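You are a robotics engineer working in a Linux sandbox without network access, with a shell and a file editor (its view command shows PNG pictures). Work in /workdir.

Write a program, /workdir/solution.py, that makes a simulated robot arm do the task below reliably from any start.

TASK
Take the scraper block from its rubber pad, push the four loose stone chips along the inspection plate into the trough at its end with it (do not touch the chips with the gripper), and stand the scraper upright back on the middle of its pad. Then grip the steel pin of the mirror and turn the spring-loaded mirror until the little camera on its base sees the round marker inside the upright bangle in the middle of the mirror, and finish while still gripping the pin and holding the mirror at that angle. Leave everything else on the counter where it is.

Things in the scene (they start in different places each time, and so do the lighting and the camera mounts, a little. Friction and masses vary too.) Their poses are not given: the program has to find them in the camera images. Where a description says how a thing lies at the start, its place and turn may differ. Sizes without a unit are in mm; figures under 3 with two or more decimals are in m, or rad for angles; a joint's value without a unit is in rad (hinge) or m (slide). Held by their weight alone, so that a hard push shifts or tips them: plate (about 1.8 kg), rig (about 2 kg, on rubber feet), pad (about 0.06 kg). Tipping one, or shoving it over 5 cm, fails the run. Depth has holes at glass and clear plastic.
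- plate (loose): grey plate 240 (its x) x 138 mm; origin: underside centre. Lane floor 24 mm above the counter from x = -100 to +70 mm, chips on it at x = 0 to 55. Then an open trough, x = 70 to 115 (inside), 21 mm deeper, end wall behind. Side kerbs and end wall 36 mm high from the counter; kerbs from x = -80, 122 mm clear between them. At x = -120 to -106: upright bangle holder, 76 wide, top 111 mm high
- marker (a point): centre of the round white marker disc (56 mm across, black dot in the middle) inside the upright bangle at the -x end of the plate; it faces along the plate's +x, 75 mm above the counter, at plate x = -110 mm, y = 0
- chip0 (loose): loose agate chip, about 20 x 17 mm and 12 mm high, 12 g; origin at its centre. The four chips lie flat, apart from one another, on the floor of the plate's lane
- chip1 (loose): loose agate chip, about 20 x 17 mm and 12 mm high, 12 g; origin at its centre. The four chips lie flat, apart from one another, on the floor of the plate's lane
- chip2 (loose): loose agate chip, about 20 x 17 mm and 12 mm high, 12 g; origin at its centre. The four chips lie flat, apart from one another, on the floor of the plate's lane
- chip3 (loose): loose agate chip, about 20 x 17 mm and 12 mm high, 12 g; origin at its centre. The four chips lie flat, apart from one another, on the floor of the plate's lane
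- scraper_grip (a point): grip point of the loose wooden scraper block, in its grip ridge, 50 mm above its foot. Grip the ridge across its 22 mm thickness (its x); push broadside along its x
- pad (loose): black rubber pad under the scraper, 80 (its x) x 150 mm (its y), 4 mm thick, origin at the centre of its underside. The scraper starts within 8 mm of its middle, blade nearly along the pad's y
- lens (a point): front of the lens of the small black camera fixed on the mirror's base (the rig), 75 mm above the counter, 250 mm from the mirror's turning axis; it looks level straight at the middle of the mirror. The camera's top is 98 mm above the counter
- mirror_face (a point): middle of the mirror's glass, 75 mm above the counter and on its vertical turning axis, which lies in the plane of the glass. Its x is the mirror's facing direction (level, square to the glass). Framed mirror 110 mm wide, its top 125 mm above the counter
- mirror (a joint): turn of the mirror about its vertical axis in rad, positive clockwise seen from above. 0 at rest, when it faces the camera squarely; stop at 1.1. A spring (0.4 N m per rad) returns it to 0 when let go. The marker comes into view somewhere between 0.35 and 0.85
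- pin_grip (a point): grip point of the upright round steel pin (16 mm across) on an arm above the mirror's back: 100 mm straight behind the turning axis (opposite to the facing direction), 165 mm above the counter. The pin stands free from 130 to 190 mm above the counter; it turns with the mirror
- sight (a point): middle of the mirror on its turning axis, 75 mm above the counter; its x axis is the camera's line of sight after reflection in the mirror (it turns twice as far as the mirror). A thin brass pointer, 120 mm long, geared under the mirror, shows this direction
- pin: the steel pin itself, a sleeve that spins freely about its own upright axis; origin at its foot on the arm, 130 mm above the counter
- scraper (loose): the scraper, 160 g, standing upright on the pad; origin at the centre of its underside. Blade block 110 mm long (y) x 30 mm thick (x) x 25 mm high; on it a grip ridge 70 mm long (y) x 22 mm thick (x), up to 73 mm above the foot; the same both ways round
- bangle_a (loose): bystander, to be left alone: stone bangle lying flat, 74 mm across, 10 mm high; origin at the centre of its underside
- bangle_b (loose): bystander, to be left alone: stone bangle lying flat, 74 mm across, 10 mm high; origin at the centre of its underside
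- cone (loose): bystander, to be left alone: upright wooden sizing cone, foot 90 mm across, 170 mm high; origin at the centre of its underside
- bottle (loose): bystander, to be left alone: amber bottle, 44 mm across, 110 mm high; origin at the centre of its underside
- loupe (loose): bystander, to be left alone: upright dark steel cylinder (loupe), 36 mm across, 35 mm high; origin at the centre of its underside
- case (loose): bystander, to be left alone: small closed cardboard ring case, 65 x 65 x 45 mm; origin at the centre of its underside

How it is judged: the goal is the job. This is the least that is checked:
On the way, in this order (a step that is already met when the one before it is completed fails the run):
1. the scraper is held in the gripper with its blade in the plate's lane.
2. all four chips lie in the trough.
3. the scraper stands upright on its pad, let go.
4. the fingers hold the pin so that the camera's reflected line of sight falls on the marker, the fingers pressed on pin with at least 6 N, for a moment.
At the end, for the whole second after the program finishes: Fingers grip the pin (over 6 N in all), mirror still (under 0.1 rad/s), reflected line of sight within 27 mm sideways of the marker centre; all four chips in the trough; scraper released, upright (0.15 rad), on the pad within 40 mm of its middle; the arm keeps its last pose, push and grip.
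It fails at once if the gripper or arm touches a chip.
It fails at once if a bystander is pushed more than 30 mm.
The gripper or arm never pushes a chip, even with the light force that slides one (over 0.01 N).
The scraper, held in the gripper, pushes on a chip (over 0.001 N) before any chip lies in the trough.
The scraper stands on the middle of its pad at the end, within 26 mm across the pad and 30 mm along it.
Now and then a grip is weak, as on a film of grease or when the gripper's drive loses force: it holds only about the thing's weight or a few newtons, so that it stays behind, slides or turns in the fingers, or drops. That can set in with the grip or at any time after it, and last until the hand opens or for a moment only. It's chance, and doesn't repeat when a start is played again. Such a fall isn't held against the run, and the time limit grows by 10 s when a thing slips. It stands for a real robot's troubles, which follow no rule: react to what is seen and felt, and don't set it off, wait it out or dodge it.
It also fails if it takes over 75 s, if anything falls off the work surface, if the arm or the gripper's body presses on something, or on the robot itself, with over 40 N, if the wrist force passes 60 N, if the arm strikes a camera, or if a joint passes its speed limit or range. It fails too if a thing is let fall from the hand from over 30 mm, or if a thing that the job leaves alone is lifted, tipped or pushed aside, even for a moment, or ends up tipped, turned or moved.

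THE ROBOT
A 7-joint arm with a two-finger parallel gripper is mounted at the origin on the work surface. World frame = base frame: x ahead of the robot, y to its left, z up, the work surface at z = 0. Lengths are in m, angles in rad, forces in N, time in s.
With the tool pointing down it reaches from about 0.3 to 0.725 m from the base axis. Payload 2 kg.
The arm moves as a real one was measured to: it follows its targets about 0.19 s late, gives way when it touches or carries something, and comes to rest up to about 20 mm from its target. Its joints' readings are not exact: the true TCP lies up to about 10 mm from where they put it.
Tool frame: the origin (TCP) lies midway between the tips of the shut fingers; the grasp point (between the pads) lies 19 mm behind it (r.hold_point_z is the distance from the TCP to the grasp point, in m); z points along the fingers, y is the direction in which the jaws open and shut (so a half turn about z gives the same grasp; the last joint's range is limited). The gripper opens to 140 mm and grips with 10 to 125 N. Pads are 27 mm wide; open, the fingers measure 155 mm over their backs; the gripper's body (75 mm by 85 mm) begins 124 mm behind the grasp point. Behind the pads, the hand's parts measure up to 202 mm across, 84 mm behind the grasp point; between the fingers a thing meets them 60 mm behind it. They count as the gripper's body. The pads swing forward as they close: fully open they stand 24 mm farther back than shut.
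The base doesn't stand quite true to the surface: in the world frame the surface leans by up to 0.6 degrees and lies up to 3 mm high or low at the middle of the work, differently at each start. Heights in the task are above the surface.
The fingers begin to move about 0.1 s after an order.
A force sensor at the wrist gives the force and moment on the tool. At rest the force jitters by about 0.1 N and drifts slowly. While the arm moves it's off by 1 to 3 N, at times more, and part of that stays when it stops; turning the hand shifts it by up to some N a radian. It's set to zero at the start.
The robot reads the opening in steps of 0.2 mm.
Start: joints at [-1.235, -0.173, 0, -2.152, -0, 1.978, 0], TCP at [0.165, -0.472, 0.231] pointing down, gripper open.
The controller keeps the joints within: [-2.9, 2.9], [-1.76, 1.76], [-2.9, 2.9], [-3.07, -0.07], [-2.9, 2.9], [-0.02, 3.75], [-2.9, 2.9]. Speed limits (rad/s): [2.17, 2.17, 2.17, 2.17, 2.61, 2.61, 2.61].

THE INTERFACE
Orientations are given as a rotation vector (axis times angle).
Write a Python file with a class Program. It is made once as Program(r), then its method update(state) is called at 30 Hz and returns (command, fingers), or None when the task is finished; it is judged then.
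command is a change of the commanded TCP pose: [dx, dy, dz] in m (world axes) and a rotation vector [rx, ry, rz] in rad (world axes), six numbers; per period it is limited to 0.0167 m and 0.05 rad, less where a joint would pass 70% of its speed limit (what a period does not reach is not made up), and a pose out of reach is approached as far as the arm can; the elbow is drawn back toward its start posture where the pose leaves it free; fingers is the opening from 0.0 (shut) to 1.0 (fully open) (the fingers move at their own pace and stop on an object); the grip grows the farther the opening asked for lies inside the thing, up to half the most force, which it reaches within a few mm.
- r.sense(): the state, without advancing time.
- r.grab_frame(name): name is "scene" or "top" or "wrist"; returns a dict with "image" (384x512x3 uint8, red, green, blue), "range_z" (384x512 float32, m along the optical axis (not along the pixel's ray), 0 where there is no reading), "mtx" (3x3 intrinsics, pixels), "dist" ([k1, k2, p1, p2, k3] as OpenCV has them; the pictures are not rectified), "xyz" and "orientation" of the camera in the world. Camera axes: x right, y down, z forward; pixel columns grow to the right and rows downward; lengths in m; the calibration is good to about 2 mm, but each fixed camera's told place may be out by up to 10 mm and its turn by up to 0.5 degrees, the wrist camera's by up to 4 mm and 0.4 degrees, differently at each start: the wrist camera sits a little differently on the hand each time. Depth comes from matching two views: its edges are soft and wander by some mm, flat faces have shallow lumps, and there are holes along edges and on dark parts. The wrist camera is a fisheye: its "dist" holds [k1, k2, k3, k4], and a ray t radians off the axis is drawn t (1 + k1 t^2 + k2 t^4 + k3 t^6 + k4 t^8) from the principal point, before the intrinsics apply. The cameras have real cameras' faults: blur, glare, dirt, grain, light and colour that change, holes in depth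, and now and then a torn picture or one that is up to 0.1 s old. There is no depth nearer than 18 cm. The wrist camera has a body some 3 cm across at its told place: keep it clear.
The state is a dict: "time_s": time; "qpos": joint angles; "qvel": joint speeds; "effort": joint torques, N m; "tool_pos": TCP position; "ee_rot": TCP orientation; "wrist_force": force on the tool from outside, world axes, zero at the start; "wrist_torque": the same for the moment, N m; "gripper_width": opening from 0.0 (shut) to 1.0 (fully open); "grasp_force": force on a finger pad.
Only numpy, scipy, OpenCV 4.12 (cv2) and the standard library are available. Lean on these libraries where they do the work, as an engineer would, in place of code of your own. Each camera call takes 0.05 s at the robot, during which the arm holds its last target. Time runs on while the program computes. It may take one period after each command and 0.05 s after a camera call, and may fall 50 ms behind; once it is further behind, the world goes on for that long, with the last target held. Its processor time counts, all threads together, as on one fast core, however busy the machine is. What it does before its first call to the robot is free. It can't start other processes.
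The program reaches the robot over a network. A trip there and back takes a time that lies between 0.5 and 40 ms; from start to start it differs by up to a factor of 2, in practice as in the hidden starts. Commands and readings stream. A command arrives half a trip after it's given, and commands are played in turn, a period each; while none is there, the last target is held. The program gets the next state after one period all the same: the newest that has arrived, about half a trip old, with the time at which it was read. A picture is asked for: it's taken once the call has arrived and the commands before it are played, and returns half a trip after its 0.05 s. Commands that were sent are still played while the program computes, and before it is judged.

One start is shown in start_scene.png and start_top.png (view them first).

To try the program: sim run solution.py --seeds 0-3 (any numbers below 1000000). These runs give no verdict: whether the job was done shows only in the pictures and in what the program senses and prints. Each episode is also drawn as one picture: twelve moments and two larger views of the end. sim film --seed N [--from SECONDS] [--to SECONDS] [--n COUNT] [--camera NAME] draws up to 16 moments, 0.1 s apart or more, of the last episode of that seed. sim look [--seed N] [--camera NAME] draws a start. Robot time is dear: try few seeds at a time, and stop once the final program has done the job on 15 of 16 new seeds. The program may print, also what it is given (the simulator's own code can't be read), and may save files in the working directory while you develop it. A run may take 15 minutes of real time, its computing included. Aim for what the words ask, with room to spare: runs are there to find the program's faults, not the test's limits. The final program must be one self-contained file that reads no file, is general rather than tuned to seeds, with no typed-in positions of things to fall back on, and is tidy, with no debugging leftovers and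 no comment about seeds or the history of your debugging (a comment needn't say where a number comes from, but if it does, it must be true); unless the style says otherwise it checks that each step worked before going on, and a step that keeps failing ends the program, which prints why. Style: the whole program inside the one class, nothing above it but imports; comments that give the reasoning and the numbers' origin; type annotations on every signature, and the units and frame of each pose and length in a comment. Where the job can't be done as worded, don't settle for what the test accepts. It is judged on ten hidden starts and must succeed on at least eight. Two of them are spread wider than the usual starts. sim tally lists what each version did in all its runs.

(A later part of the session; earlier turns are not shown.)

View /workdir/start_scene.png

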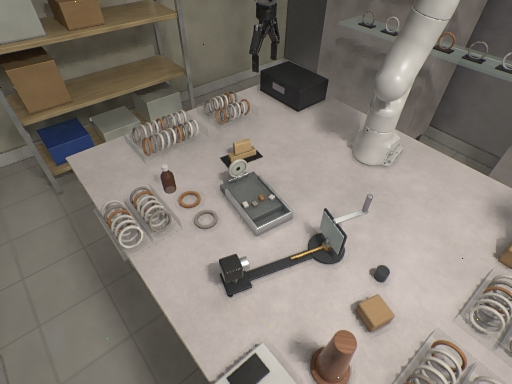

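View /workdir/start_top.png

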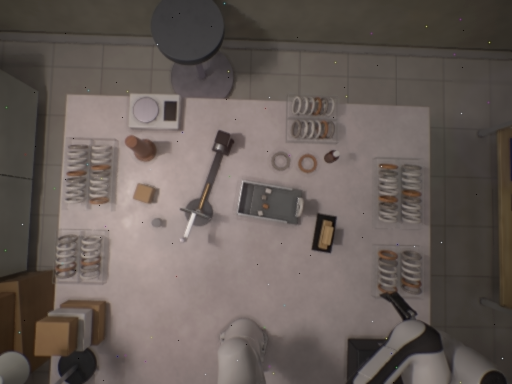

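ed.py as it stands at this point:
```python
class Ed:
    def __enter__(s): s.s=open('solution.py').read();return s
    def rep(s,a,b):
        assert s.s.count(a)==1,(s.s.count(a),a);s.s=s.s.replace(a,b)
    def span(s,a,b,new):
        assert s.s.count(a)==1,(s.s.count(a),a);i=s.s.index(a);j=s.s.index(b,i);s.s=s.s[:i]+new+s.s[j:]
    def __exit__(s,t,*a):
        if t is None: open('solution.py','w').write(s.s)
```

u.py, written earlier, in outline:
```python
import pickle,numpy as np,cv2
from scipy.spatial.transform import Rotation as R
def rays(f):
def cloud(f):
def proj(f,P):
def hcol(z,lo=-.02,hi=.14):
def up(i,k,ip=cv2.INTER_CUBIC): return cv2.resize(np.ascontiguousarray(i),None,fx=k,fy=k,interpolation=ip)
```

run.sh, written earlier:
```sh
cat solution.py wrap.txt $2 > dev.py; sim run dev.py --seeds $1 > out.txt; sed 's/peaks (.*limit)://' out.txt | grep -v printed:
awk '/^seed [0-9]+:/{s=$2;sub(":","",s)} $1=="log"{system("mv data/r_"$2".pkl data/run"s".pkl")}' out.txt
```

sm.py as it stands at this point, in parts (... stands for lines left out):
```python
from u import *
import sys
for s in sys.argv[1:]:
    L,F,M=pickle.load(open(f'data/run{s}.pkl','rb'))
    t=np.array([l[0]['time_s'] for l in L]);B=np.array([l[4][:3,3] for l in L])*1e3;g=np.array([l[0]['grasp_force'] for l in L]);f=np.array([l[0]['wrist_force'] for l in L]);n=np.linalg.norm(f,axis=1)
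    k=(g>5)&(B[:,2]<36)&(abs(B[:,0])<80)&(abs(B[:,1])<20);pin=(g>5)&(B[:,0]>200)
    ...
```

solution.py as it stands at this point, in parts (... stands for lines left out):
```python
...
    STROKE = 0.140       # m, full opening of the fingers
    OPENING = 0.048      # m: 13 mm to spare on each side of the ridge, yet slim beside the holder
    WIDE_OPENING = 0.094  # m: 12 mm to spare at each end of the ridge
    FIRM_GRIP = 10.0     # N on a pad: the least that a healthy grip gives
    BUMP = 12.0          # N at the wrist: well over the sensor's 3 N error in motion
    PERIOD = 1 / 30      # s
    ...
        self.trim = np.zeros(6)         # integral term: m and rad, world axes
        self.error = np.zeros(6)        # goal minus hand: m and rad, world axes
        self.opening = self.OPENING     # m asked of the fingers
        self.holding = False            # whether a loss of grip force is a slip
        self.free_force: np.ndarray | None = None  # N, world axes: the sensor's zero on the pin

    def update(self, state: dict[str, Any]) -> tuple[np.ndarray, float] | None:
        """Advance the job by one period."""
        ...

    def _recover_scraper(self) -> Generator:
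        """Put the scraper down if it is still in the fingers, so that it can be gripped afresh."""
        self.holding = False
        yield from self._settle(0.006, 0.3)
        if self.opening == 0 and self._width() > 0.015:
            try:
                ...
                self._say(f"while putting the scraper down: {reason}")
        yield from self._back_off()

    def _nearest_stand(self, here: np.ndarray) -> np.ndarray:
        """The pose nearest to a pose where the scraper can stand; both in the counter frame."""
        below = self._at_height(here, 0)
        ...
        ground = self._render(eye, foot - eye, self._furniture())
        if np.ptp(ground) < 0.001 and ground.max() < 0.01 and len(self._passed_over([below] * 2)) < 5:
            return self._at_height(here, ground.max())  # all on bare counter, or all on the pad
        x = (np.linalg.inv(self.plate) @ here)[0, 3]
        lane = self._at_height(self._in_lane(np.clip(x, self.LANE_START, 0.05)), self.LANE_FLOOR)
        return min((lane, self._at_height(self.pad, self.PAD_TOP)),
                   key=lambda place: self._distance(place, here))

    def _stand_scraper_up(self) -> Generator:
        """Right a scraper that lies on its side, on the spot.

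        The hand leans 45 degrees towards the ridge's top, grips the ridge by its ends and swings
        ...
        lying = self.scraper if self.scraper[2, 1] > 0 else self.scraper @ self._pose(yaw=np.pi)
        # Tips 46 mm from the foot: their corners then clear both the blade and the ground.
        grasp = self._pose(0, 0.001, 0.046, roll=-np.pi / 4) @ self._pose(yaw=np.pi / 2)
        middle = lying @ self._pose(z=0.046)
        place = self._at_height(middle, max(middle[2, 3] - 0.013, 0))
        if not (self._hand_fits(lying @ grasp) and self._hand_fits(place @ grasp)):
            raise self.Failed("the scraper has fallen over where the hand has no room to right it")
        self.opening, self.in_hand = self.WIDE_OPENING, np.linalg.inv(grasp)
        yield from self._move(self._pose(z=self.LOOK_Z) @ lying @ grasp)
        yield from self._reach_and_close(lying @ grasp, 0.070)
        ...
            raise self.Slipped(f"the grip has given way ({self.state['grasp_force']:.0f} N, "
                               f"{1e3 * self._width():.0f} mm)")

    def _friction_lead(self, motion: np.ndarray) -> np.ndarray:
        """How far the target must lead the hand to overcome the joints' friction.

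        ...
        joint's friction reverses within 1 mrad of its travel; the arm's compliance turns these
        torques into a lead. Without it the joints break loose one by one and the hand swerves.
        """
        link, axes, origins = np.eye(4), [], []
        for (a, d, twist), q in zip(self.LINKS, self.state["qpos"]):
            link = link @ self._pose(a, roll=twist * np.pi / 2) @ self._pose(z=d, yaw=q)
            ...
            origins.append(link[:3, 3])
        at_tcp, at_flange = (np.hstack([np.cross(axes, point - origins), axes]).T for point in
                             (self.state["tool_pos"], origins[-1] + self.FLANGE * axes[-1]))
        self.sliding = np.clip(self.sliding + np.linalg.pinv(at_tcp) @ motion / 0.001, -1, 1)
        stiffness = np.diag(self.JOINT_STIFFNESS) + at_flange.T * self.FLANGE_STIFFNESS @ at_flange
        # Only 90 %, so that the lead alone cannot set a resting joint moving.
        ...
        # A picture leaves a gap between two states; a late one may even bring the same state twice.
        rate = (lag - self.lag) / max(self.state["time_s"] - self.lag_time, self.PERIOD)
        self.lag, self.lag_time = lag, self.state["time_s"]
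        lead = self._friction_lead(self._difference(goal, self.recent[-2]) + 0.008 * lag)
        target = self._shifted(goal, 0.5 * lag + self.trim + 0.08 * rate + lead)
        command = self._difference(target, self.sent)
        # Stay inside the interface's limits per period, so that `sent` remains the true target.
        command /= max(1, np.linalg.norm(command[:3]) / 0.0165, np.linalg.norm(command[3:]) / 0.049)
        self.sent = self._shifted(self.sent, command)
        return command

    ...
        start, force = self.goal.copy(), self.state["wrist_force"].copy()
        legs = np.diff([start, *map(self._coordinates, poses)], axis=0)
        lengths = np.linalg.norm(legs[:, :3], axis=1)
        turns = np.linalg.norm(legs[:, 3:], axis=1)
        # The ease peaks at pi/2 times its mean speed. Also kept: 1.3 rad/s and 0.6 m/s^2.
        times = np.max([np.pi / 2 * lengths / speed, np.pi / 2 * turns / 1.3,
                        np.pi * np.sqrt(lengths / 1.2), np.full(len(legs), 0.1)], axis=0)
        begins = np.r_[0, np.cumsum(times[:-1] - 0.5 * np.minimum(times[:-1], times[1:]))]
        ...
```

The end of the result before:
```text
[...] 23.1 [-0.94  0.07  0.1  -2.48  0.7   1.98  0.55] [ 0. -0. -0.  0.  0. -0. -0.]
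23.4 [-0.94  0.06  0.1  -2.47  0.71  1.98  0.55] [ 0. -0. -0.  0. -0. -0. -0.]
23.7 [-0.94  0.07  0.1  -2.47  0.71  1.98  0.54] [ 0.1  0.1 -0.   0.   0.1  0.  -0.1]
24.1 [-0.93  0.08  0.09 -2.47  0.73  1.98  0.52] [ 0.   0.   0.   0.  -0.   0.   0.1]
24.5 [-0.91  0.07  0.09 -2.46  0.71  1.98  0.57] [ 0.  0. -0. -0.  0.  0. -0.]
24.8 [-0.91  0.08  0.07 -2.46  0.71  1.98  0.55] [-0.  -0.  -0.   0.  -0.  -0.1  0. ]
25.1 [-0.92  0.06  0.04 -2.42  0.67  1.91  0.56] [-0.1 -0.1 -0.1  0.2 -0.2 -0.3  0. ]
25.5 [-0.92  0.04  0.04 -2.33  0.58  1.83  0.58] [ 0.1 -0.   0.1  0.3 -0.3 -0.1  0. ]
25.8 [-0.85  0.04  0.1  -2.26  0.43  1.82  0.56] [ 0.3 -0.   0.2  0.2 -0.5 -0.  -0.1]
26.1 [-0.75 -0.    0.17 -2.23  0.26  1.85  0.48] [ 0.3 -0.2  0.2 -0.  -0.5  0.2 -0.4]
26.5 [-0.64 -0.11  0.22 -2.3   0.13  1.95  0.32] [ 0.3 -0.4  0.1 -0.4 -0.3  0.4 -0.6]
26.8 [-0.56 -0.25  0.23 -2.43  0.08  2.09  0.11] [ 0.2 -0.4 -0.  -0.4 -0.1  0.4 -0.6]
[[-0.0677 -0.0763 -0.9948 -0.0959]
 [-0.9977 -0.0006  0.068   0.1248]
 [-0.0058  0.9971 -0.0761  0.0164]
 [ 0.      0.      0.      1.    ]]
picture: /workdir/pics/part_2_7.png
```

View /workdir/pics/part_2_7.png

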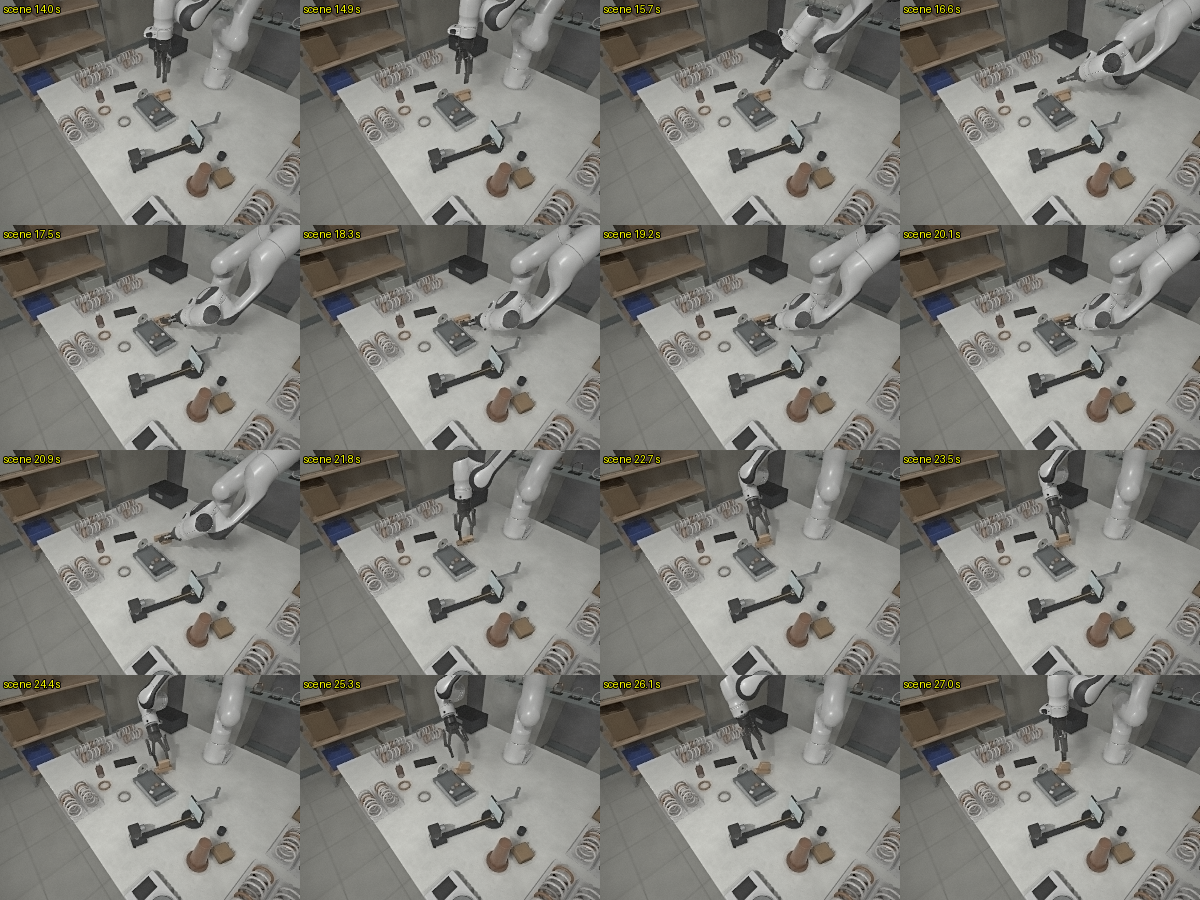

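```bash
cd /workdir; python3 - <<'E'
from ed import Ed
with Ed() as e:
    e.rep("FIRM_GRIP = 10.0     # N on a pad: the least that a healthy grip gives","FIRM_GRIP = 30.0     # N on a pad: half of what shut fingers give when all is well")
    e.span("    def _friction_lead(","        link, axes",'''    def _jacobians(self) -> tuple[np.ndarray, np.ndarray]:
        """Motion of the TCP and of the flange (m and rad, world axes) per rad of each joint."""
''')
    e.rep("        self.sliding = np.clip(",'''        return at_tcp, at_flange

    def _friction_lead(self, motion: np.ndarray, at_tcp: np.ndarray,
                       at_flange: np.ndarray) -> np.ndarray:
        """How far the target must lead the hand to overcome the joints' friction.

        Both the result and `motion`, the goal's latest step, are m and rad in world axes. Each
        joint's friction builds up within 1 mrad of its travel; the arm's compliance turns these
        torques into a lead. Without it the joints break loose one by one and the hand swerves.
        """
        self.sliding = np.clip(''')
    e.rep("        lead = self._friction_lead(self._difference(goal, self.recent[-2]) + 0.008 * lag)\n","        at_tcp, at_flange = self._jacobians()\n        lead = self._friction_lead(self._difference(goal, self.recent[-2]) + 0.008 * lag,\n                                   at_tcp, at_flange)\n")
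    e.rep('''        command /= max(1, np.linalg.norm(command[:3]) / 0.0165, np.linalg.norm(command[3:]) / 0.049)
''','''        # For a joint that is 70 % of 2.17 rad/s, or 0.05 rad; the elbow's drift needs some of it.
        command /= max(1, np.linalg.norm(command[:3]) / 0.0165, np.linalg.norm(command[3:]) / 0.049,
                       abs(np.linalg.pinv(at_tcp) @ command).max() / 0.044)
''')
    e.rep("turns = np.linalg.norm(legs[:, 3:], axis=1)","turns = np.linalg.norm(legs[:, 3:] * (1, 1.4, 1.4), axis=1)  # leaning swings the whole arm")
    e.rep("turns / 1.3,","turns / 1.2,");e.rep("1.3 rad/s and","1.2 rad/s and")
    e.rep("        self.holding = False\n        yield from self._settle(0.006, 0.3)","        self.holding = False\n        self.goal[2] = self._hand()[2, 3]  # neither lift it any higher nor press it down\n        yield from self._settle(0.006, 0.3)")
    e.span("    def _nearest_stand(","        x = (np.linalg.inv(self.plate) @ here)",'''    def _flat_spot(self, pose: np.ndarray) -> np.ndarray | None:
        """The scraper's pose on bare counter or pad below a pose, if it fits there; counter frame."""
        below = self._at_height(pose, 0)
        foot = self._apply(below, np.mgrid[-.063:.063:25j, -.023:.023:5j, 0:1].reshape(3, -1).T)
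        eye = below[:3, 3] + (0, 0, self.FAR)
        ground = self._render(eye, foot - eye, self._furniture())  # under the foot and 8 mm round it
        # A few points of clutter are the survey's noise; a real thing gives dozens.
        if np.ptp(ground) > 0.001 or ground.max() > 0.01 or len(self._passed_over([below] * 2)) > 10:
            return None
        return self._at_height(pose, ground.max())

    def _nearest_stand(self, here: np.ndarray) -> np.ndarray:
        """The pose nearest to a pose where the scraper can stand; both in the counter frame."""
        below = self._flat_spot(here)
        if below is not None:
            return below
''')
    e.span("        middle = lying @ self._pose(z=0.046)","        self.opening, self.in_hand",'''        spots = (self._flat_spot(lying @ self._pose(along, 0, 0.046))
                 for shift in (0, 0.02, 0.04, 0.07, 0.1) for along in (shift, -shift))
        place = next((spot for spot in spots if spot is not None and self._hand_fits(spot @ grasp)),
                     None)
        if place is None or not self._hand_fits(lying @ grasp):
            raise self.Failed("the scraper has fallen over where the hand has no room to right it")
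''')
    e.rep("lies on its side, on the spot.","lies on its side, on the nearest flat spot along its length.")
E
sh run.sh 6-7 inj.txt; python3 - <<'E'
from u import *
for s in (6,7):
  L,F,M=pickle.load(open(f'data/run{s}.pkl','rb'));print(abs(np.array([l[3] for l in L])).max(0))
E
```

```bash
cd /workdir; sed -n 1,535p solution.py
```

```text
seed 6: ran (73.14 s, 3.92 s of it while the program computed)
   {'wrist_N': 5.98, 'joint_speed': 0.69}
    INJECT 12.2 [-0.146  0.13   0.066]
     12.7 s  the grip has given way (0 N, 19 mm); trying again
     30.3 s  the fallen scraper has been turned upright
     47.6 s  chips seen by area: 0.0 in the lane, 3.9 in the trough
     56.0 s  scraper back, 2 mm from the middle of its pad
     71.5 s  holding the mirror at 0.625 rad, +4 mm off the marker
    log 35385 mount [0.0015 0.0031 0.    ]
seed 7: ran (18.88 s, 3.87 s of it while the program computed)
   {'wrist_N': 3.06, 'joint_speed': 0.28}
    INJECT 11.7 [-0.208  0.131  0.052]
     12.1 s  the grip has given way (0 N, 27 mm); trying again
     14.0 s  the scraper has fallen over where the hand has no room to right it; trying again
     15.6 s  the scraper has fallen over where the hand has no room to right it; trying again
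     16.2 s  the scraper has fallen over where the hand has no room to right it; trying again
     17.0 s  giving up: the scraper has fallen over where the hand has no room to right it
    log 69146 mount [0.0012 0.0011 0.    ]
seed 6 drawn, picture: /workdir/pics/film_28_6.png
seed 7 drawn, picture: /workdir/pics/film_28_7.png
2 run
[0.0078 0.0094 0.0063 0.05   0.05   0.05  ]
[0.0032 0.0037 0.0061 0.0122 0.009  0.006 ]
```

```text
from __future__ import annotations

from collections import deque
from dataclasses import dataclass
from typing import Any, Callable, Generator, Sequence

import cv2
import numpy as np
from scipy import ndimage
from scipy.spatial import Delaunay
from scipy.spatial.transform import Rotation


class Program:
    """Sweep the chips into the trough, put the scraper back, aim the mirror at the marker.

    The fixed cameras only say roughly where the things are. Every exact measurement comes from
    the wrist camera: a solid model is ray-cast and moved until it matches the depth picture.
    Things that must meet (blade and lane, line of sight and marker) are measured in one picture,
    so the errors of the joints and of the camera's mount cancel.

    Units are m, rad, N and s throughout. A pose is a 4x4 matrix. Frames:
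      world    the robot's base frame, as its joint readings have it.
      counter  the world frame, tilted about the TCP and raised so that the counter, as last seen
               by the wrist camera, is z = 0.
      hand     the tool frame turned half round about its x, so that z points up the fingers.
               The jaws open along y and the wrist camera sits on the -x side.
    The steps of the job are generators that yield one arm command per period.
    """

    class Failed(Exception):
        """A step did not work."""

    class Slipped(Failed):
        """The thing in the fingers is not held firmly."""

    @dataclass
    class View:
        """A depth picture in the counter frame."""
        eye: np.ndarray     # camera position, m
        rays: np.ndarray    # per pixel: m travelled per m of depth
        points: np.ndarray  # per pixel: surface point, m; NaN without a reading
        hand: np.ndarray    # pose of the hand when the picture was taken

    # A solid is (x0, x1, y0, y1, z0, z1, axis): bounds in m in its thing's frame. It is a box if
    # axis is None, else the cylinder along that axis which fills the bounds. Sizes come from the
    # task's text; those it does not give were read off wrist depth pictures.
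    # Scraper and pad: origin under the middle, x along the LONG side, like the hand holding it.
    SCRAPER = ((-.055, .055, -.015, .015, 0, .025, None),      # blade
               (-.035, .035, -.011, .011, .025, .073, None))   # grip ridge
    PAD = ((-.075, .075, -.040, .040, 0, .004, None),)
    # Plate: origin under the middle, x towards the trough.
    PLATE = ((-.100, .070, -.069, .069, 0, .024, None),        # lane floor
             (.070, .115, -.069, .069, 0, .003, None),         # trough floor
             (-.080, .120, .061, .069, 0, .036, None),         # kerbs
             (-.080, .120, -.069, -.061, 0, .036, None),
             (.115, .120, -.069, .069, 0, .036, None),         # end wall
             (-.120, -.100, -.069, .069, 0, .024, None),       # shelf, foot and ring of the holder
             (-.120, -.106, -.038, .038, .024, .038, None),
             (-.117, -.108, -.036, .036, .039, .111, 0))
    # Rig, mirror and pointer: origin on the counter under the turning axis, x where each faces.
    RIG = ((-.055, .055, -.055, .055, 0, .010, 2),             # disc
           (0, .250, -.015, .015, 0, .008, None),              # rail
           (.250, .320, -.035, .035, 0, .010, None),           # camera's foot, body and lens
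           (.270, .316, -.025, .025, .052, .098, None),
           (.250, .270, -.016, .016, .059, .091, 0))
    MIRROR = ((-.009, 0, -.055, .055, .025, .125, None),       # framed glass
              (-.108, -.002, -.008, .008, .122, .130, None),   # arm
              (-.108, -.092, -.008, .008, .130, .190, 2))      # pin
    POINTER = ((0, .120, -.0025, .0025, .017, .020, None),)

    PAD_TOP = 0.004      # m above the counter
    LANE_FLOOR = 0.024   # m above the counter
    BLADE_GAP = 0.003    # m over the floor: no drag on the plate, yet low on the 12 mm chips
    CARRY_Z = 0.052      # m, foot above the counter: clears the 36 mm kerbs by 16 mm
    LANE_START = -0.048  # m, plate x of the blade's middle: 20 mm short of the nearest chip
    LANE_END = 0.067     # m, plate x: the blade's face is then 12 mm past the trough's edge
    MARKER = np.array([-0.110, 0, 0.075, 1])  # m, plate frame, homogeneous
    RIDGE_GRIP = 0.052   # m above the foot: the grip point, plus 2 mm to keep the tips off the blade
    PIN_RADIUS = 0.100   # m from the mirror's axis to the pin
    PIN_GRIP = 0.165     # m above the counter
    LOOK_Z = 0.130       # m, TCP above the counter: over the holder (111 mm) and bottle (110 mm)
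    TRAVEL_Z = 0.225     # m, TCP above the counter: over the tallest thing, the 190 mm pin
    AIM_TOLERANCE = 0.006  # m sideways at the marker, of the 27 mm allowed

    STROKE = 0.140       # m, full opening of the fingers
    OPENING = 0.048      # m: 13 mm to spare on each side of the ridge, yet slim beside the holder
    WIDE_OPENING = 0.094  # m: 12 mm to spare at each end of the ridge
    FIRM_GRIP = 30.0     # N on a pad: half of what shut fingers give when all is well
    BUMP = 12.0          # N at the wrist: well over the sensor's 3 N error in motion
    PERIOD = 1 / 30      # s
    CELL = 0.004         # m, cell of the height maps: about one pixel of the top camera
    FAR = 20.0           # m: from this height a view is as good as parallel
    MAP_CENTRE = np.array([0.52, 0.0])  # m, counter frame: the survey spans the reach ahead
    MAP_HALF = np.array([0.44, 0.64])   # m

    # The arm. Its links are a Franka Panda's, which reproduce the reported TCP: modified
    # Denavit-Hartenberg a (m), d (m) and twist (quarter turns). The rest was fitted to logged moves.
    LINKS = ((0, .333, 0), (0, 0, -1), (0, .316, 1), (.0825, 0, 1), (-.0825, .384, -1), (0, 0, 1),
             (.088, 0, 1))
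    FLANGE = 0.107                                           # m along the last joint's axis
    JOINT_STIFFNESS = (11, 41, 66, 17, 33, 26, 11)           # N m/rad
    FLANGE_STIFFNESS = (430, 430, 430, 14, 14, 14)           # N/m and N m/rad
    JOINT_FRICTION = (.83, 1.49, .95, .75, .77, .55, .39)    # N m

    def __init__(self, r: Any) -> None:
        self.r = r
        self.job = self._job()
        self.state: dict[str, Any] = {}
        self.pixel_rays: dict[str, np.ndarray] = {}  # per camera, camera frame, z = 1
        self.level = Rotation.identity()  # turns world axes into counter axes
        self.ground = 0.0               # world z (m) of the counter under the TCP
        self.mount = np.eye(4)          # told pose of the wrist camera, hand frame
        self.mount_error = np.zeros(3)  # m, hand frame: told minus true place of that camera
        self.clutter = np.zeros((0, 3))  # m, counter frame: points on things to keep clear of
        self.plate = self.pad = self.scraper = self.rig = np.eye(4)  # poses, counter frame
        self.in_hand = np.eye(4)        # pose of the held scraper, hand frame
        self.swept = False

        self.goal = np.zeros(6)         # hand: x, y, z (m), yaw, pitch, roll (rad), counter frame
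        self.sent = np.eye(4)           # commanded pose of the hand, world frame
        self.recent: deque[np.ndarray] = deque(maxlen=4)  # latest goals as poses, world frame
        self.stages: list[np.ndarray] = []  # those poses after each stage of the lag model
        self.lag = np.zeros(6)          # lag model minus hand: m and rad, world axes
        self.lag_time = 0.0             # s, when that was read
        self.sliding = np.zeros(7)      # per joint, -1 to 1: the way it is being led
        self.trim = np.zeros(6)         # integral term: m and rad, world axes
        self.error = np.zeros(6)        # goal minus hand: m and rad, world axes
        self.opening = self.OPENING     # m asked of the fingers
        self.holding = False            # whether a loss of grip force is a slip
        self.free_force: np.ndarray | None = None  # N, world axes: the sensor's zero on the pin

    def update(self, state: dict[str, Any]) -> tuple[np.ndarray, float] | None:
        """Advance the job by one period."""
        self.state = state
        try:
            return next(self.job), self.opening / self.STROKE
        except StopIteration:
            return None
        except self.Failed as reason:
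            self._say(f"giving up: {reason}")
            return None

    def _say(self, text: str) -> None:
        print(f"{self.state['time_s']:5.1f} s  {text}")

    # ------------------------------------------------------------------ the job

    def _job(self) -> Generator:
        self.sent = self._hand_in_world()
        self.recent.append(self.sent)
        self.stages = [self.sent, self.sent]
        self.goal = self._coordinates(self.sent)
        self.mount = np.linalg.inv(self.sent) @ self._camera_pose(self.r.grab_frame("wrist"))
        self._survey()
        yield from self._retry(self._find_scraper, 3)
        yield from self._retry(self._use_scraper, 5, self._recover_scraper)
        yield from self._retry(self._aim_mirror, 4, self._release_pin)

    def _retry(self, step: Callable[[], Generator], tries: int,
               recover: Callable[[], Generator] | None = None) -> Generator:
        """Run a step until it works, recovering in between; fail once the tries are used up."""
        for attempt in range(tries):
            try:
                if attempt and recover:
                    yield from recover()
                yield from step()
                return
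            except self.Failed as reason:
                if attempt == tries - 1:
                    raise
                self._say(f"{reason}; trying again")

    def _survey(self) -> None:
        """Find plate, scraper and rig to a cm or two with the fixed cameras."""
        top, side = (self._height_map(self._fixed_view(name), self.MAP_CENTRE, self.MAP_HALF)
                     for name in ("top", "scene"))
        # Each camera may be 10 mm and 0.5 degrees out, so the maps are registered before merging.
        reach = 9  # cells
        a, b = (np.clip(np.nan_to_num(m), 0, 0.1) for m in (top, side))
        match = cv2.matchTemplate(a, b[reach:-reach, reach:-reach], cv2.TM_CCOEFF)
        shift = np.array(np.unravel_index(match.argmax(), match.shape)) - reach
        heights = np.where(np.isnan(top), np.roll(side, shift, (0, 1)), top)
        yaws = np.arange(0, 2 * np.pi, np.pi / 36)
        self.plate = self._search(heights, self.MAP_CENTRE, self.PLATE, yaws)
        self.rig = self._search(heights, self.MAP_CENTRE, self.RIG + self.MIRROR, yaws)
        self.scraper = self._search(heights, self.MAP_CENTRE, self.SCRAPER, yaws[:36], self.PAD_TOP)
        # Whatever else stands three times the noise high is clutter. Plate and scraper are cut
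        # out with 35 mm to spare for their soft edges.
        raised = heights > 0.009
        self.clutter = np.c_[np.argwhere(raised) * self.CELL + self.MAP_CENTRE - self.MAP_HALF,
                             heights[raised]]
        for pose, half in ((self.plate, (0.155, 0.104)), (self.scraper, (0.09, 0.05))):
            local = self._apply(np.linalg.inv(pose), self.clutter)
            self.clutter = self.clutter[(abs(local[:, :2]) > half).any(1)]

    # ------------------------------------------------------------------ scraper and chips

    def _find_scraper(self) -> Generator:
        """Hover over the scraper and measure it, its pad and the plate."""
        x, y = self.scraper[:2, 3]
        yaw = self._yaw(self._facing_out(self.scraper))
        yield from self._move(self._pose(x, y, self.TRAVEL_Z, yaw),
                              self._pose(x, y, self.LOOK_Z, yaw), speed=0.4)
        yield from self._settle(0.004)
        self._calibrate_mount()
        view = self._look()
        self.scraper = self._facing_out(self._locate(view, self.SCRAPER, self.scraper, "scraper"))
        # The survey's error at the scraper holds for its neighbours too.
        offset = self._pose(*self.scraper[:2, 3] - (x, y))
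        self.clutter, self.plate = self._apply(offset, self.clutter), offset @ self.plate
        # The fingers may hide most of the plate from here; then the survey will do for the route.
        plate, match = self._fit_pose(view, self.PLATE, self.plate)
        if match > 0.7 and self._distance(plate, self.plate) < 0.02:
            self.plate = plate
        under = self.scraper @ self._pose(z=-self.PAD_TOP)
        pad, _ = self._fit_pose(view, self.PAD, under, [(self.scraper, self.SCRAPER)])
        # Black rubber may give little depth. The scraper starts within 8 mm of the pad's middle,
        # so a fit far from there is a worse guess than the scraper's own place.
        self.pad = pad if self._distance(pad, under) < 0.014 else under

    def _use_scraper(self) -> Generator:
        """From wherever the scraper stands: sweep if that is still to do, then put it back."""
        if self.swept and self._scraper_is_home():
            return
        if self.scraper[2, 2] < np.cos(np.pi / 4):
            yield from self._stand_scraper_up()
        yield from self._grip_scraper()
        if not self.swept:
            yield from self._carry(self._in_lane(self.LANE_START))
            yield from self._sweep()
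        yield from self._carry(self.pad)
        yield from self._set_down(self._at_height(self.pad, self.PAD_TOP))
        yield from self._back_off()
        if not self._scraper_is_home():
            raise self.Failed("the scraper does not stand on the middle of its pad")
        self._say(f"scraper back, {1e3 * self._distance(self.scraper, self.pad):.0f} mm "
                  "from the middle of its pad")

    def _scraper_is_home(self) -> bool:
        """Within half of what is allowed: 26 mm off the pad's middle and 0.15 rad of tilt."""
        return self._distance(self.scraper, self.pad) < 0.013 and self.scraper[2, 2] > np.cos(0.075)

    def _reach_and_close(self, grasp: np.ndarray, thickness: float) -> Generator:
        """Come along the fingers to a hand pose (counter frame); grip that much (m) of scraper."""
        yield from self._move(grasp @ self._pose(z=0.055))  # tips 15 mm clear of the ridge
        yield from self._settle(0.004)
        yield from self._move(grasp, speed=0.14, guarded=True)
        yield from self._settle(0.002)
        yield from self._close(thickness, "scraper")

    def _grip_scraper(self) -> Generator:
        """Grip the standing scraper's ridge across its thickness."""
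        if self.scraper[2, 2] < np.cos(np.pi / 4):
            raise self.Failed("the scraper is not standing")
        yield from self._reach_and_close(
            self.scraper @ self._pose(z=self.RIDGE_GRIP - self.r.hold_point_z), 0.022)
        # The pads square the ridge up; only its slide and turn in their plane are left to measure.
        x, _, z, _, pitch, _ = self._coordinates(np.linalg.inv(self._hand()) @ self.scraper)
        self.in_hand = self._pose(x, 0, z, 0, pitch)
        self.in_hand = self._measure_in_hand(self._look())
< truncated lines 262-284 >
...lids), counter frame."""
        return [(self.plate, self.PLATE), (self.pad, self.PAD)]

    def _in_lane(self, x: float) -> np.ndarray:
        """Pose (counter frame) of the scraper at sweeping height across the lane, at plate x (m)."""
        return self._facing_out(
            self.plate @ self._pose(x, 0, self.LANE_FLOOR + self.BLADE_GAP, np.pi / 2))

    def _hand_for(self, scraper: np.ndarray) -> np.ndarray:
        """Hand pose that puts the held scraper at a pose; both in the counter frame."""
        return scraper @ np.linalg.inv(self.in_hand)

    def _obstacles(self) -> np.ndarray:
        """Points (m, counter frame) on the clutter and on the plate's bangle holder."""
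        holder = np.mgrid[-0.120:-0.106:2j, -0.038:0.038:5j, 0.051:0.111:4j].reshape(3, -1).T
        return np.vstack([self.clutter, self._apply(self.plate, holder)])

    def _passed_over(self, way: list[np.ndarray]) -> np.ndarray:
        """Heights (m) of obstacles within 20 mm of a scraper led through poses (counter frame)."""
        obstacles = self._obstacles()
        outline = np.array([(x, y, 0) for x in (-0.075, 0.075) for y in (-0.035, 0.035)])
        under = np.zeros(len(obstacles), bool)
        for leg in zip(way, way[1:]):
            track = Delaunay(np.vstack([self._apply(pose, outline) for pose in leg])[:, :2])
            under |= track.find_simplex(obstacles[:, :2]) >= 0
        return obstacles[under, 2]

    def _route(self, start: np.ndarray, end: np.ndarray) -> list[np.ndarray]:
        """Scraper poses from above one pose to above another; all in the counter frame.

        A tool is best carried low, so the way leads round the bangle holder and over a kerb.
        Of the straight way and the ways round either side, the lowest and shortest is taken.
        """
        ways = [[start, end]]
        for side in (1, -1):
            corners = []
            for pose in (start, end):
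                local = np.linalg.inv(self.plate) @ pose
                # 135 mm: half the plate (69) and half the blade (55), with 11 to spare.
                local[1, 3] = side * max(side * local[1, 3], 0.135)
                corners.append(self.plate @ local)
            ways += [[start, *via, end] for via in (corners, corners[:1], corners[1:])]

        def plan(way: list[np.ndarray]) -> tuple[float, list[np.ndarray]]:
            # Cost in m of way: height and leaving the arm's reach weigh tenfold, and each point
            # of low clutter that the scraper could fall on weighs 3 mm.
            heights = self._passed_over(way)
            z = np.max(heights + 0.02, initial=self.CARRY_Z)
            radii = np.array([np.linalg.norm(pose[:2, 3]) for pose in way])
            cost = (sum(map(self._distance, way, way[1:])) + 0.003 * len(heights)
                    + 10 * (z + abs(radii - np.clip(radii, 0.32, 0.70)).max()))
            stops = [start] + [b for a, b in zip(way, way[1:]) if self._distance(a, b) > 1e-4]
            return cost, [self._at_height(pose, z) for pose in stops]

        return min(map(plan, ways), key=lambda planned: planned[0])[1]

    def _carry(self, place: np.ndarray) -> Generator:
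        """Lift the held scraper and bring it above a pose (counter frame)."""
        for pose in self._route(self._hand() @ self.in_hand, place):
            yield from self._move(self._hand_for(pose), guarded=True)
            yield from self._settle(0.012)
            self._check_hold()

    def _track_plate(self, view: Program.View) -> None:
        """Refine the plate's pose in a picture that also shows the held scraper."""
        plate, match = self._fit_pose(view, self.PLATE, self.plate,
                                      [(view.hand @ self.in_hand, self.SCRAPER)])
        if match < 0.5:
            raise self.Failed("the plate is not where it was")
        self.plate = plate

    def _sweep(self) -> Generator:
        """Lower the blade into the lane, push the chips over the edge and draw back."""
        # The blade has only 6 mm to each kerb: line up first, and measure again at every stop.
        view = self._look()
        self.plate = self._locate(view, self.PLATE, self.plate, "plate",
                                  [(view.hand @ self.in_hand, self.SCRAPER)])
        above = self._at_height(self._in_lane(self.LANE_START), self.CARRY_Z - 0.006)
        yield from self._move(self._hand_for(above), guarded=True)
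        yield from self._settle(0.002)
        for extra in (0, 0.008):  # m farther on a second stroke
            for x in np.linspace(self.LANE_START, self.LANE_END + extra, 3):
                yield from self._move(self._hand_for(self._in_lane(x)), speed=0.08, guarded=True)
                yield from self._settle(0.002)
                self._track_plate(self._check_hold())
                blade = np.linalg.inv(self.plate) @ self._hand() @ self.in_hand
                if blade[2, 3] > self.LANE_FLOOR + 0.008:
                    raise self.Failed("the blade is not down in the lane")
            # Draw back a little higher, so as not to rub the floor, until the lane is in view.
            back = self._at_height(self._in_lane(self.LANE_START), self.LANE_FLOOR + 0.006)
            yield from self._move(self._hand_for(back), speed=0.16, guarded=True)
            yield from self._settle(0.004)
            view = self._check_hold()
            self._track_plate(view)
            in_lane, in_trough = self._count_chips(view)
            self._say(f"chips seen by area: {in_lane:.1f} in the lane, {in_trough:.1f} in the trough")
            if in_lane < 0.3 and in_trough > 2:  # four chips that landed on end would show as 2.4
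                self.swept = True
                return
        raise self.Failed("the chips are not all in the trough")

    def _count_chips(self, view: Program.View) -> tuple[float, float]:
        """Raised area in the lane ahead of the blade and in the trough, in chips of 20 x 17 mm."""
        points = self._apply(np.linalg.inv(self.plate), view.points)
        x, y, z = np.moveaxis(points, -1, 0)
        counts = []
        for x0, x1, floor in ((self.LANE_START + 0.025, 0.068, self.LANE_FLOOR),
                              (0.073, 0.111, 0.003)):
            inside = (x > x0) & (x < x1) & (abs(y) < 0.056)
            share = np.sum(inside & (z > floor + 0.007)) / max(inside.sum(), 1)
            counts.append(share * (x1 - x0) * 0.112 / (0.020 * 0.017))
        return counts[0], counts[1]

    def _set_down(self, place: np.ndarray) -> Generator:
        """Stand the held scraper at a pose (counter frame); 1 mm of overtravel seats it."""
        yield from self._move(self._hand_for(place @ self._pose(z=-0.001)), speed=0.08, guarded=True)
        yield from self._settle(0.0025, 0.5)

    def _back_off(self) -> Generator:
        """Let go of the scraper, rise, and see how it stands."""
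        hand = self._hand()
        last = self._facing_out(hand @ self.in_hand) if self.opening == 0 else self.scraper
        self.scraper = last
        by_its_ends = self._width() > self.OPENING + 0.005
        yield from self._open(self.WIDE_OPENING if by_its_ends else self.OPENING)
        # Up along the fingers, then 30 mm outward, which takes them out of the camera's way.
        over = self._at_height(last, self.LOOK_Z + 0.02) @ self._pose(0.03)
        clear = hand @ self._pose(z=np.clip(over[2, 3] - hand[2, 3], 0, 0.07))
        yield from self._move(clear, over)
        self.opening = self.OPENING
        yield from self._settle(0.008)
        self.scraper = self._refind_scraper(self._look(), last)

    # ------------------------------------------------------------------ after a slip

    def _recover_scraper(self) -> Generator:
        """Put the scraper down if it is still in the fingers, so that it can be gripped afresh."""
        self.holding = False
        self.goal[2] = self._hand()[2, 3]  # neither lift it any higher nor press it down
        yield from self._settle(0.006, 0.3)
        if self.opening == 0 and self._width() > 0.015:
            try:
                self.in_hand = self._measure_in_hand(self._look())
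                here = self._hand() @ self.in_hand
                place = self._nearest_stand(here)
                if self._distance(place, here) > 0.006:
                    yield from self._move(*map(self._hand_for, self._route(here, place)),
                                          guarded=True)
                yield from self._set_down(place)
            except self.Failed as reason:
                self._say(f"while putting the scraper down: {reason}")
        yield from self._back_off()

    def _flat_spot(self, pose: np.ndarray) -> np.ndarray | None:
        """The scraper's pose on bare counter or pad below a pose, if it fits there; counter frame."""
        below = self._at_height(pose, 0)
        foot = self._apply(below, np.mgrid[-.063:.063:25j, -.023:.023:5j, 0:1].reshape(3, -1).T)
        eye = below[:3, 3] + (0, 0, self.FAR)
        ground = self._render(eye, foot - eye, self._furniture())  # under the foot and 8 mm round it
        # A few points of clutter are the survey's noise; a real thing gives dozens.
        if np.ptp(ground) > 0.001 or ground.max() > 0.01 or len(self._passed_over([below] * 2)) > 10:
            return None
        return self._at_height(pose, ground.max())

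    def _nearest_stand(self, here: np.ndarray) -> np.ndarray:
        """The pose nearest to a pose where the scraper can stand; both in the counter frame."""
        below = self._flat_spot(here)
        if below is not None:
            return below
        x = (np.linalg.inv(self.plate) @ here)[0, 3]
        lane = self._at_height(self._in_lane(np.clip(x, self.LANE_START, 0.05)), self.LANE_FLOOR)
        return min((lane, self._at_height(self.pad, self.PAD_TOP)),
                   key=lambda place: self._distance(place, here))

    def _stand_scraper_up(self) -> Generator:
        """Right a scraper that lies on its side, on the nearest flat spot along its length.

        The hand leans 45 degrees towards the ridge's top, grips the ridge by its ends and swings
        to 45 degrees the other way, which turns the scraper by the quarter turn it needs.
        """
        lying = self.scraper if self.scraper[2, 1] > 0 else self.scraper @ self._pose(yaw=np.pi)
        # Tips 46 mm from the foot: their corners then clear both the blade and the ground.
        grasp = self._pose(0, 0.001, 0.046, roll=-np.pi / 4) @ self._pose(yaw=np.pi / 2)
        spots = (self._flat_spot(lying @ self._pose(along, 0, 0.046))
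                 for shift in (0, 0.02, 0.04, 0.07, 0.1) for along in (shift, -shift))
        place = next((spot for spot in spots if spot is not None and self._hand_fits(spot @ grasp)),
                     None)
        if place is None or not self._hand_fits(lying @ grasp):
            raise self.Failed("the scraper has fallen over where the hand has no room to right it")
        self.opening, self.in_hand = self.WIDE_OPENING, np.linalg.inv(grasp)
        yield from self._move(self._pose(z=self.LOOK_Z) @ lying @ grasp)
        yield from self._reach_and_close(lying @ grasp, 0.070)
        # Both poses put the TCP 70 mm up; the blade's corners swing 48 mm round it.
        yield from self._move(self._pose(z=0.057) @ lying @ grasp,
                              self._pose(z=0.024) @ place @ grasp, guarded=True)
        yield from self._settle(0.004)
        yield from self._set_down(place)
        yield from self._back_off()
        self._say("the fallen scraper has been turned upright")

    def _hand_fits(self, hand: np.ndarray) -> bool:
        """Whether a leaning hand pose (counter frame) is within reach and clear of obstacles."""
        x, y, z = self._apply(np.linalg.inv(hand), self._obstacles()).T
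        fingers = (z > 0) & (abs(x) < 0.02) & (abs(y) < np.minimum(0.055 + 0.35 * z, 0.09))
        body = (x > np.where(z > 0.2, -0.09, -0.04)) & (x < 0.04) & (abs(y) < 0.05)  # with camera
        flange = self._apply(hand, np.array([0, 0, 0.244]))
        return (not np.where(z < 0.143, fingers, body).any()
                and 0.28 < np.linalg.norm(flange[:2]) < 0.75)

    def _refind_scraper(self, view: Program.View, last: np.ndarray) -> np.ndarray:
        """Pose of the loose scraper, last known near a pose; both in the counter frame."""
        # It is the biggest lump nearby that stands higher over its ground than a chip (12 mm).
        near = np.linalg.norm(view.points[..., :2] - last[:2, 3], axis=-1) < 0.15
        near[near] = view.points[near, 2] > 0.016 + self._render(view.eye, view.rays[near],
                                                                 self._furniture())
        labels, count = ndimage.label(ndimage.binary_opening(near, np.ones((2, 2))))
        if not count:
            raise self.Failed("the scraper is not to be seen")
        lump = view.points[labels == np.bincount(labels[labels > 0]).argmax()]
        yaw = self._yaw(np.linalg.eigh(np.cov(lump[:, :2].T))[1][:, ::-1])
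        # Standing, perhaps with one end on a kerb, its highest points are the ridge's top.
        # Lying, the middle of its outline is 32 mm from the foot and 13 mm under the surface.
        top = lump[lump[:, 2] > np.percentile(lump[:, 2], 98) - 0.025].mean(0)
        guesses = [last]
        guesses += [self._pose(*top, heading, pitch) @ self._pose(z=-0.071)
                    for heading in (yaw, self._yaw(last)) for pitch in (0, 0.35, -0.35)]
        guesses += [self._pose(*np.median(lump, 0) - (0, 0, 0.013), yaw, pitch, roll)
                    @ self._pose(z=-0.032) for roll in (1.6, -1.6) for pitch in (0, 0.35, -0.35)]

        def score(pose: np.ndarray) -> int:  # pixels the pose explains, less those it contradicts
            model = self._render(view.eye, view.rays[around], [(pose, self.SCRAPER)])
            right = abs(model - view.points[around, 2])[model > 0.004] < 0.005
            return 2 * right.sum() - len(right)

        def refine(pose: np.ndarray) -> tuple[np.ndarray, float]:
            return self._fit_pose(view, self.SCRAPER, pose, self._furniture(), free=True)

        around = ndimage.maximum_filter(near, 41) & np.isfinite(view.points[..., 2])
        pose, match = refine(max((refine(refine(guess)[0])[0] for guess in guesses), key=score))
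        if match < 0.6:
            raise self.Failed("the scraper is not to be made out")
        return self._facing_out(pose)

    # ------------------------------------------------------------------ mirror

    def _rig_bodies(self, rig: np.ndarray, angle: float) -> list[tuple]:
        """(pose, solids) of a rig at a pose (counter frame), its mirror turned clockwise (rad)."""
        return [(rig, self.RIG), (rig @ self._pose(yaw=-angle), self.MIRROR),
                (rig @ self._pose(yaw=-2 * angle), self.POINTER)]

    def _aim(self) -> tuple[float, float]:
        """Mirror angle (rad) that shows the marker, half its bearing, and its distance (m)."""
```

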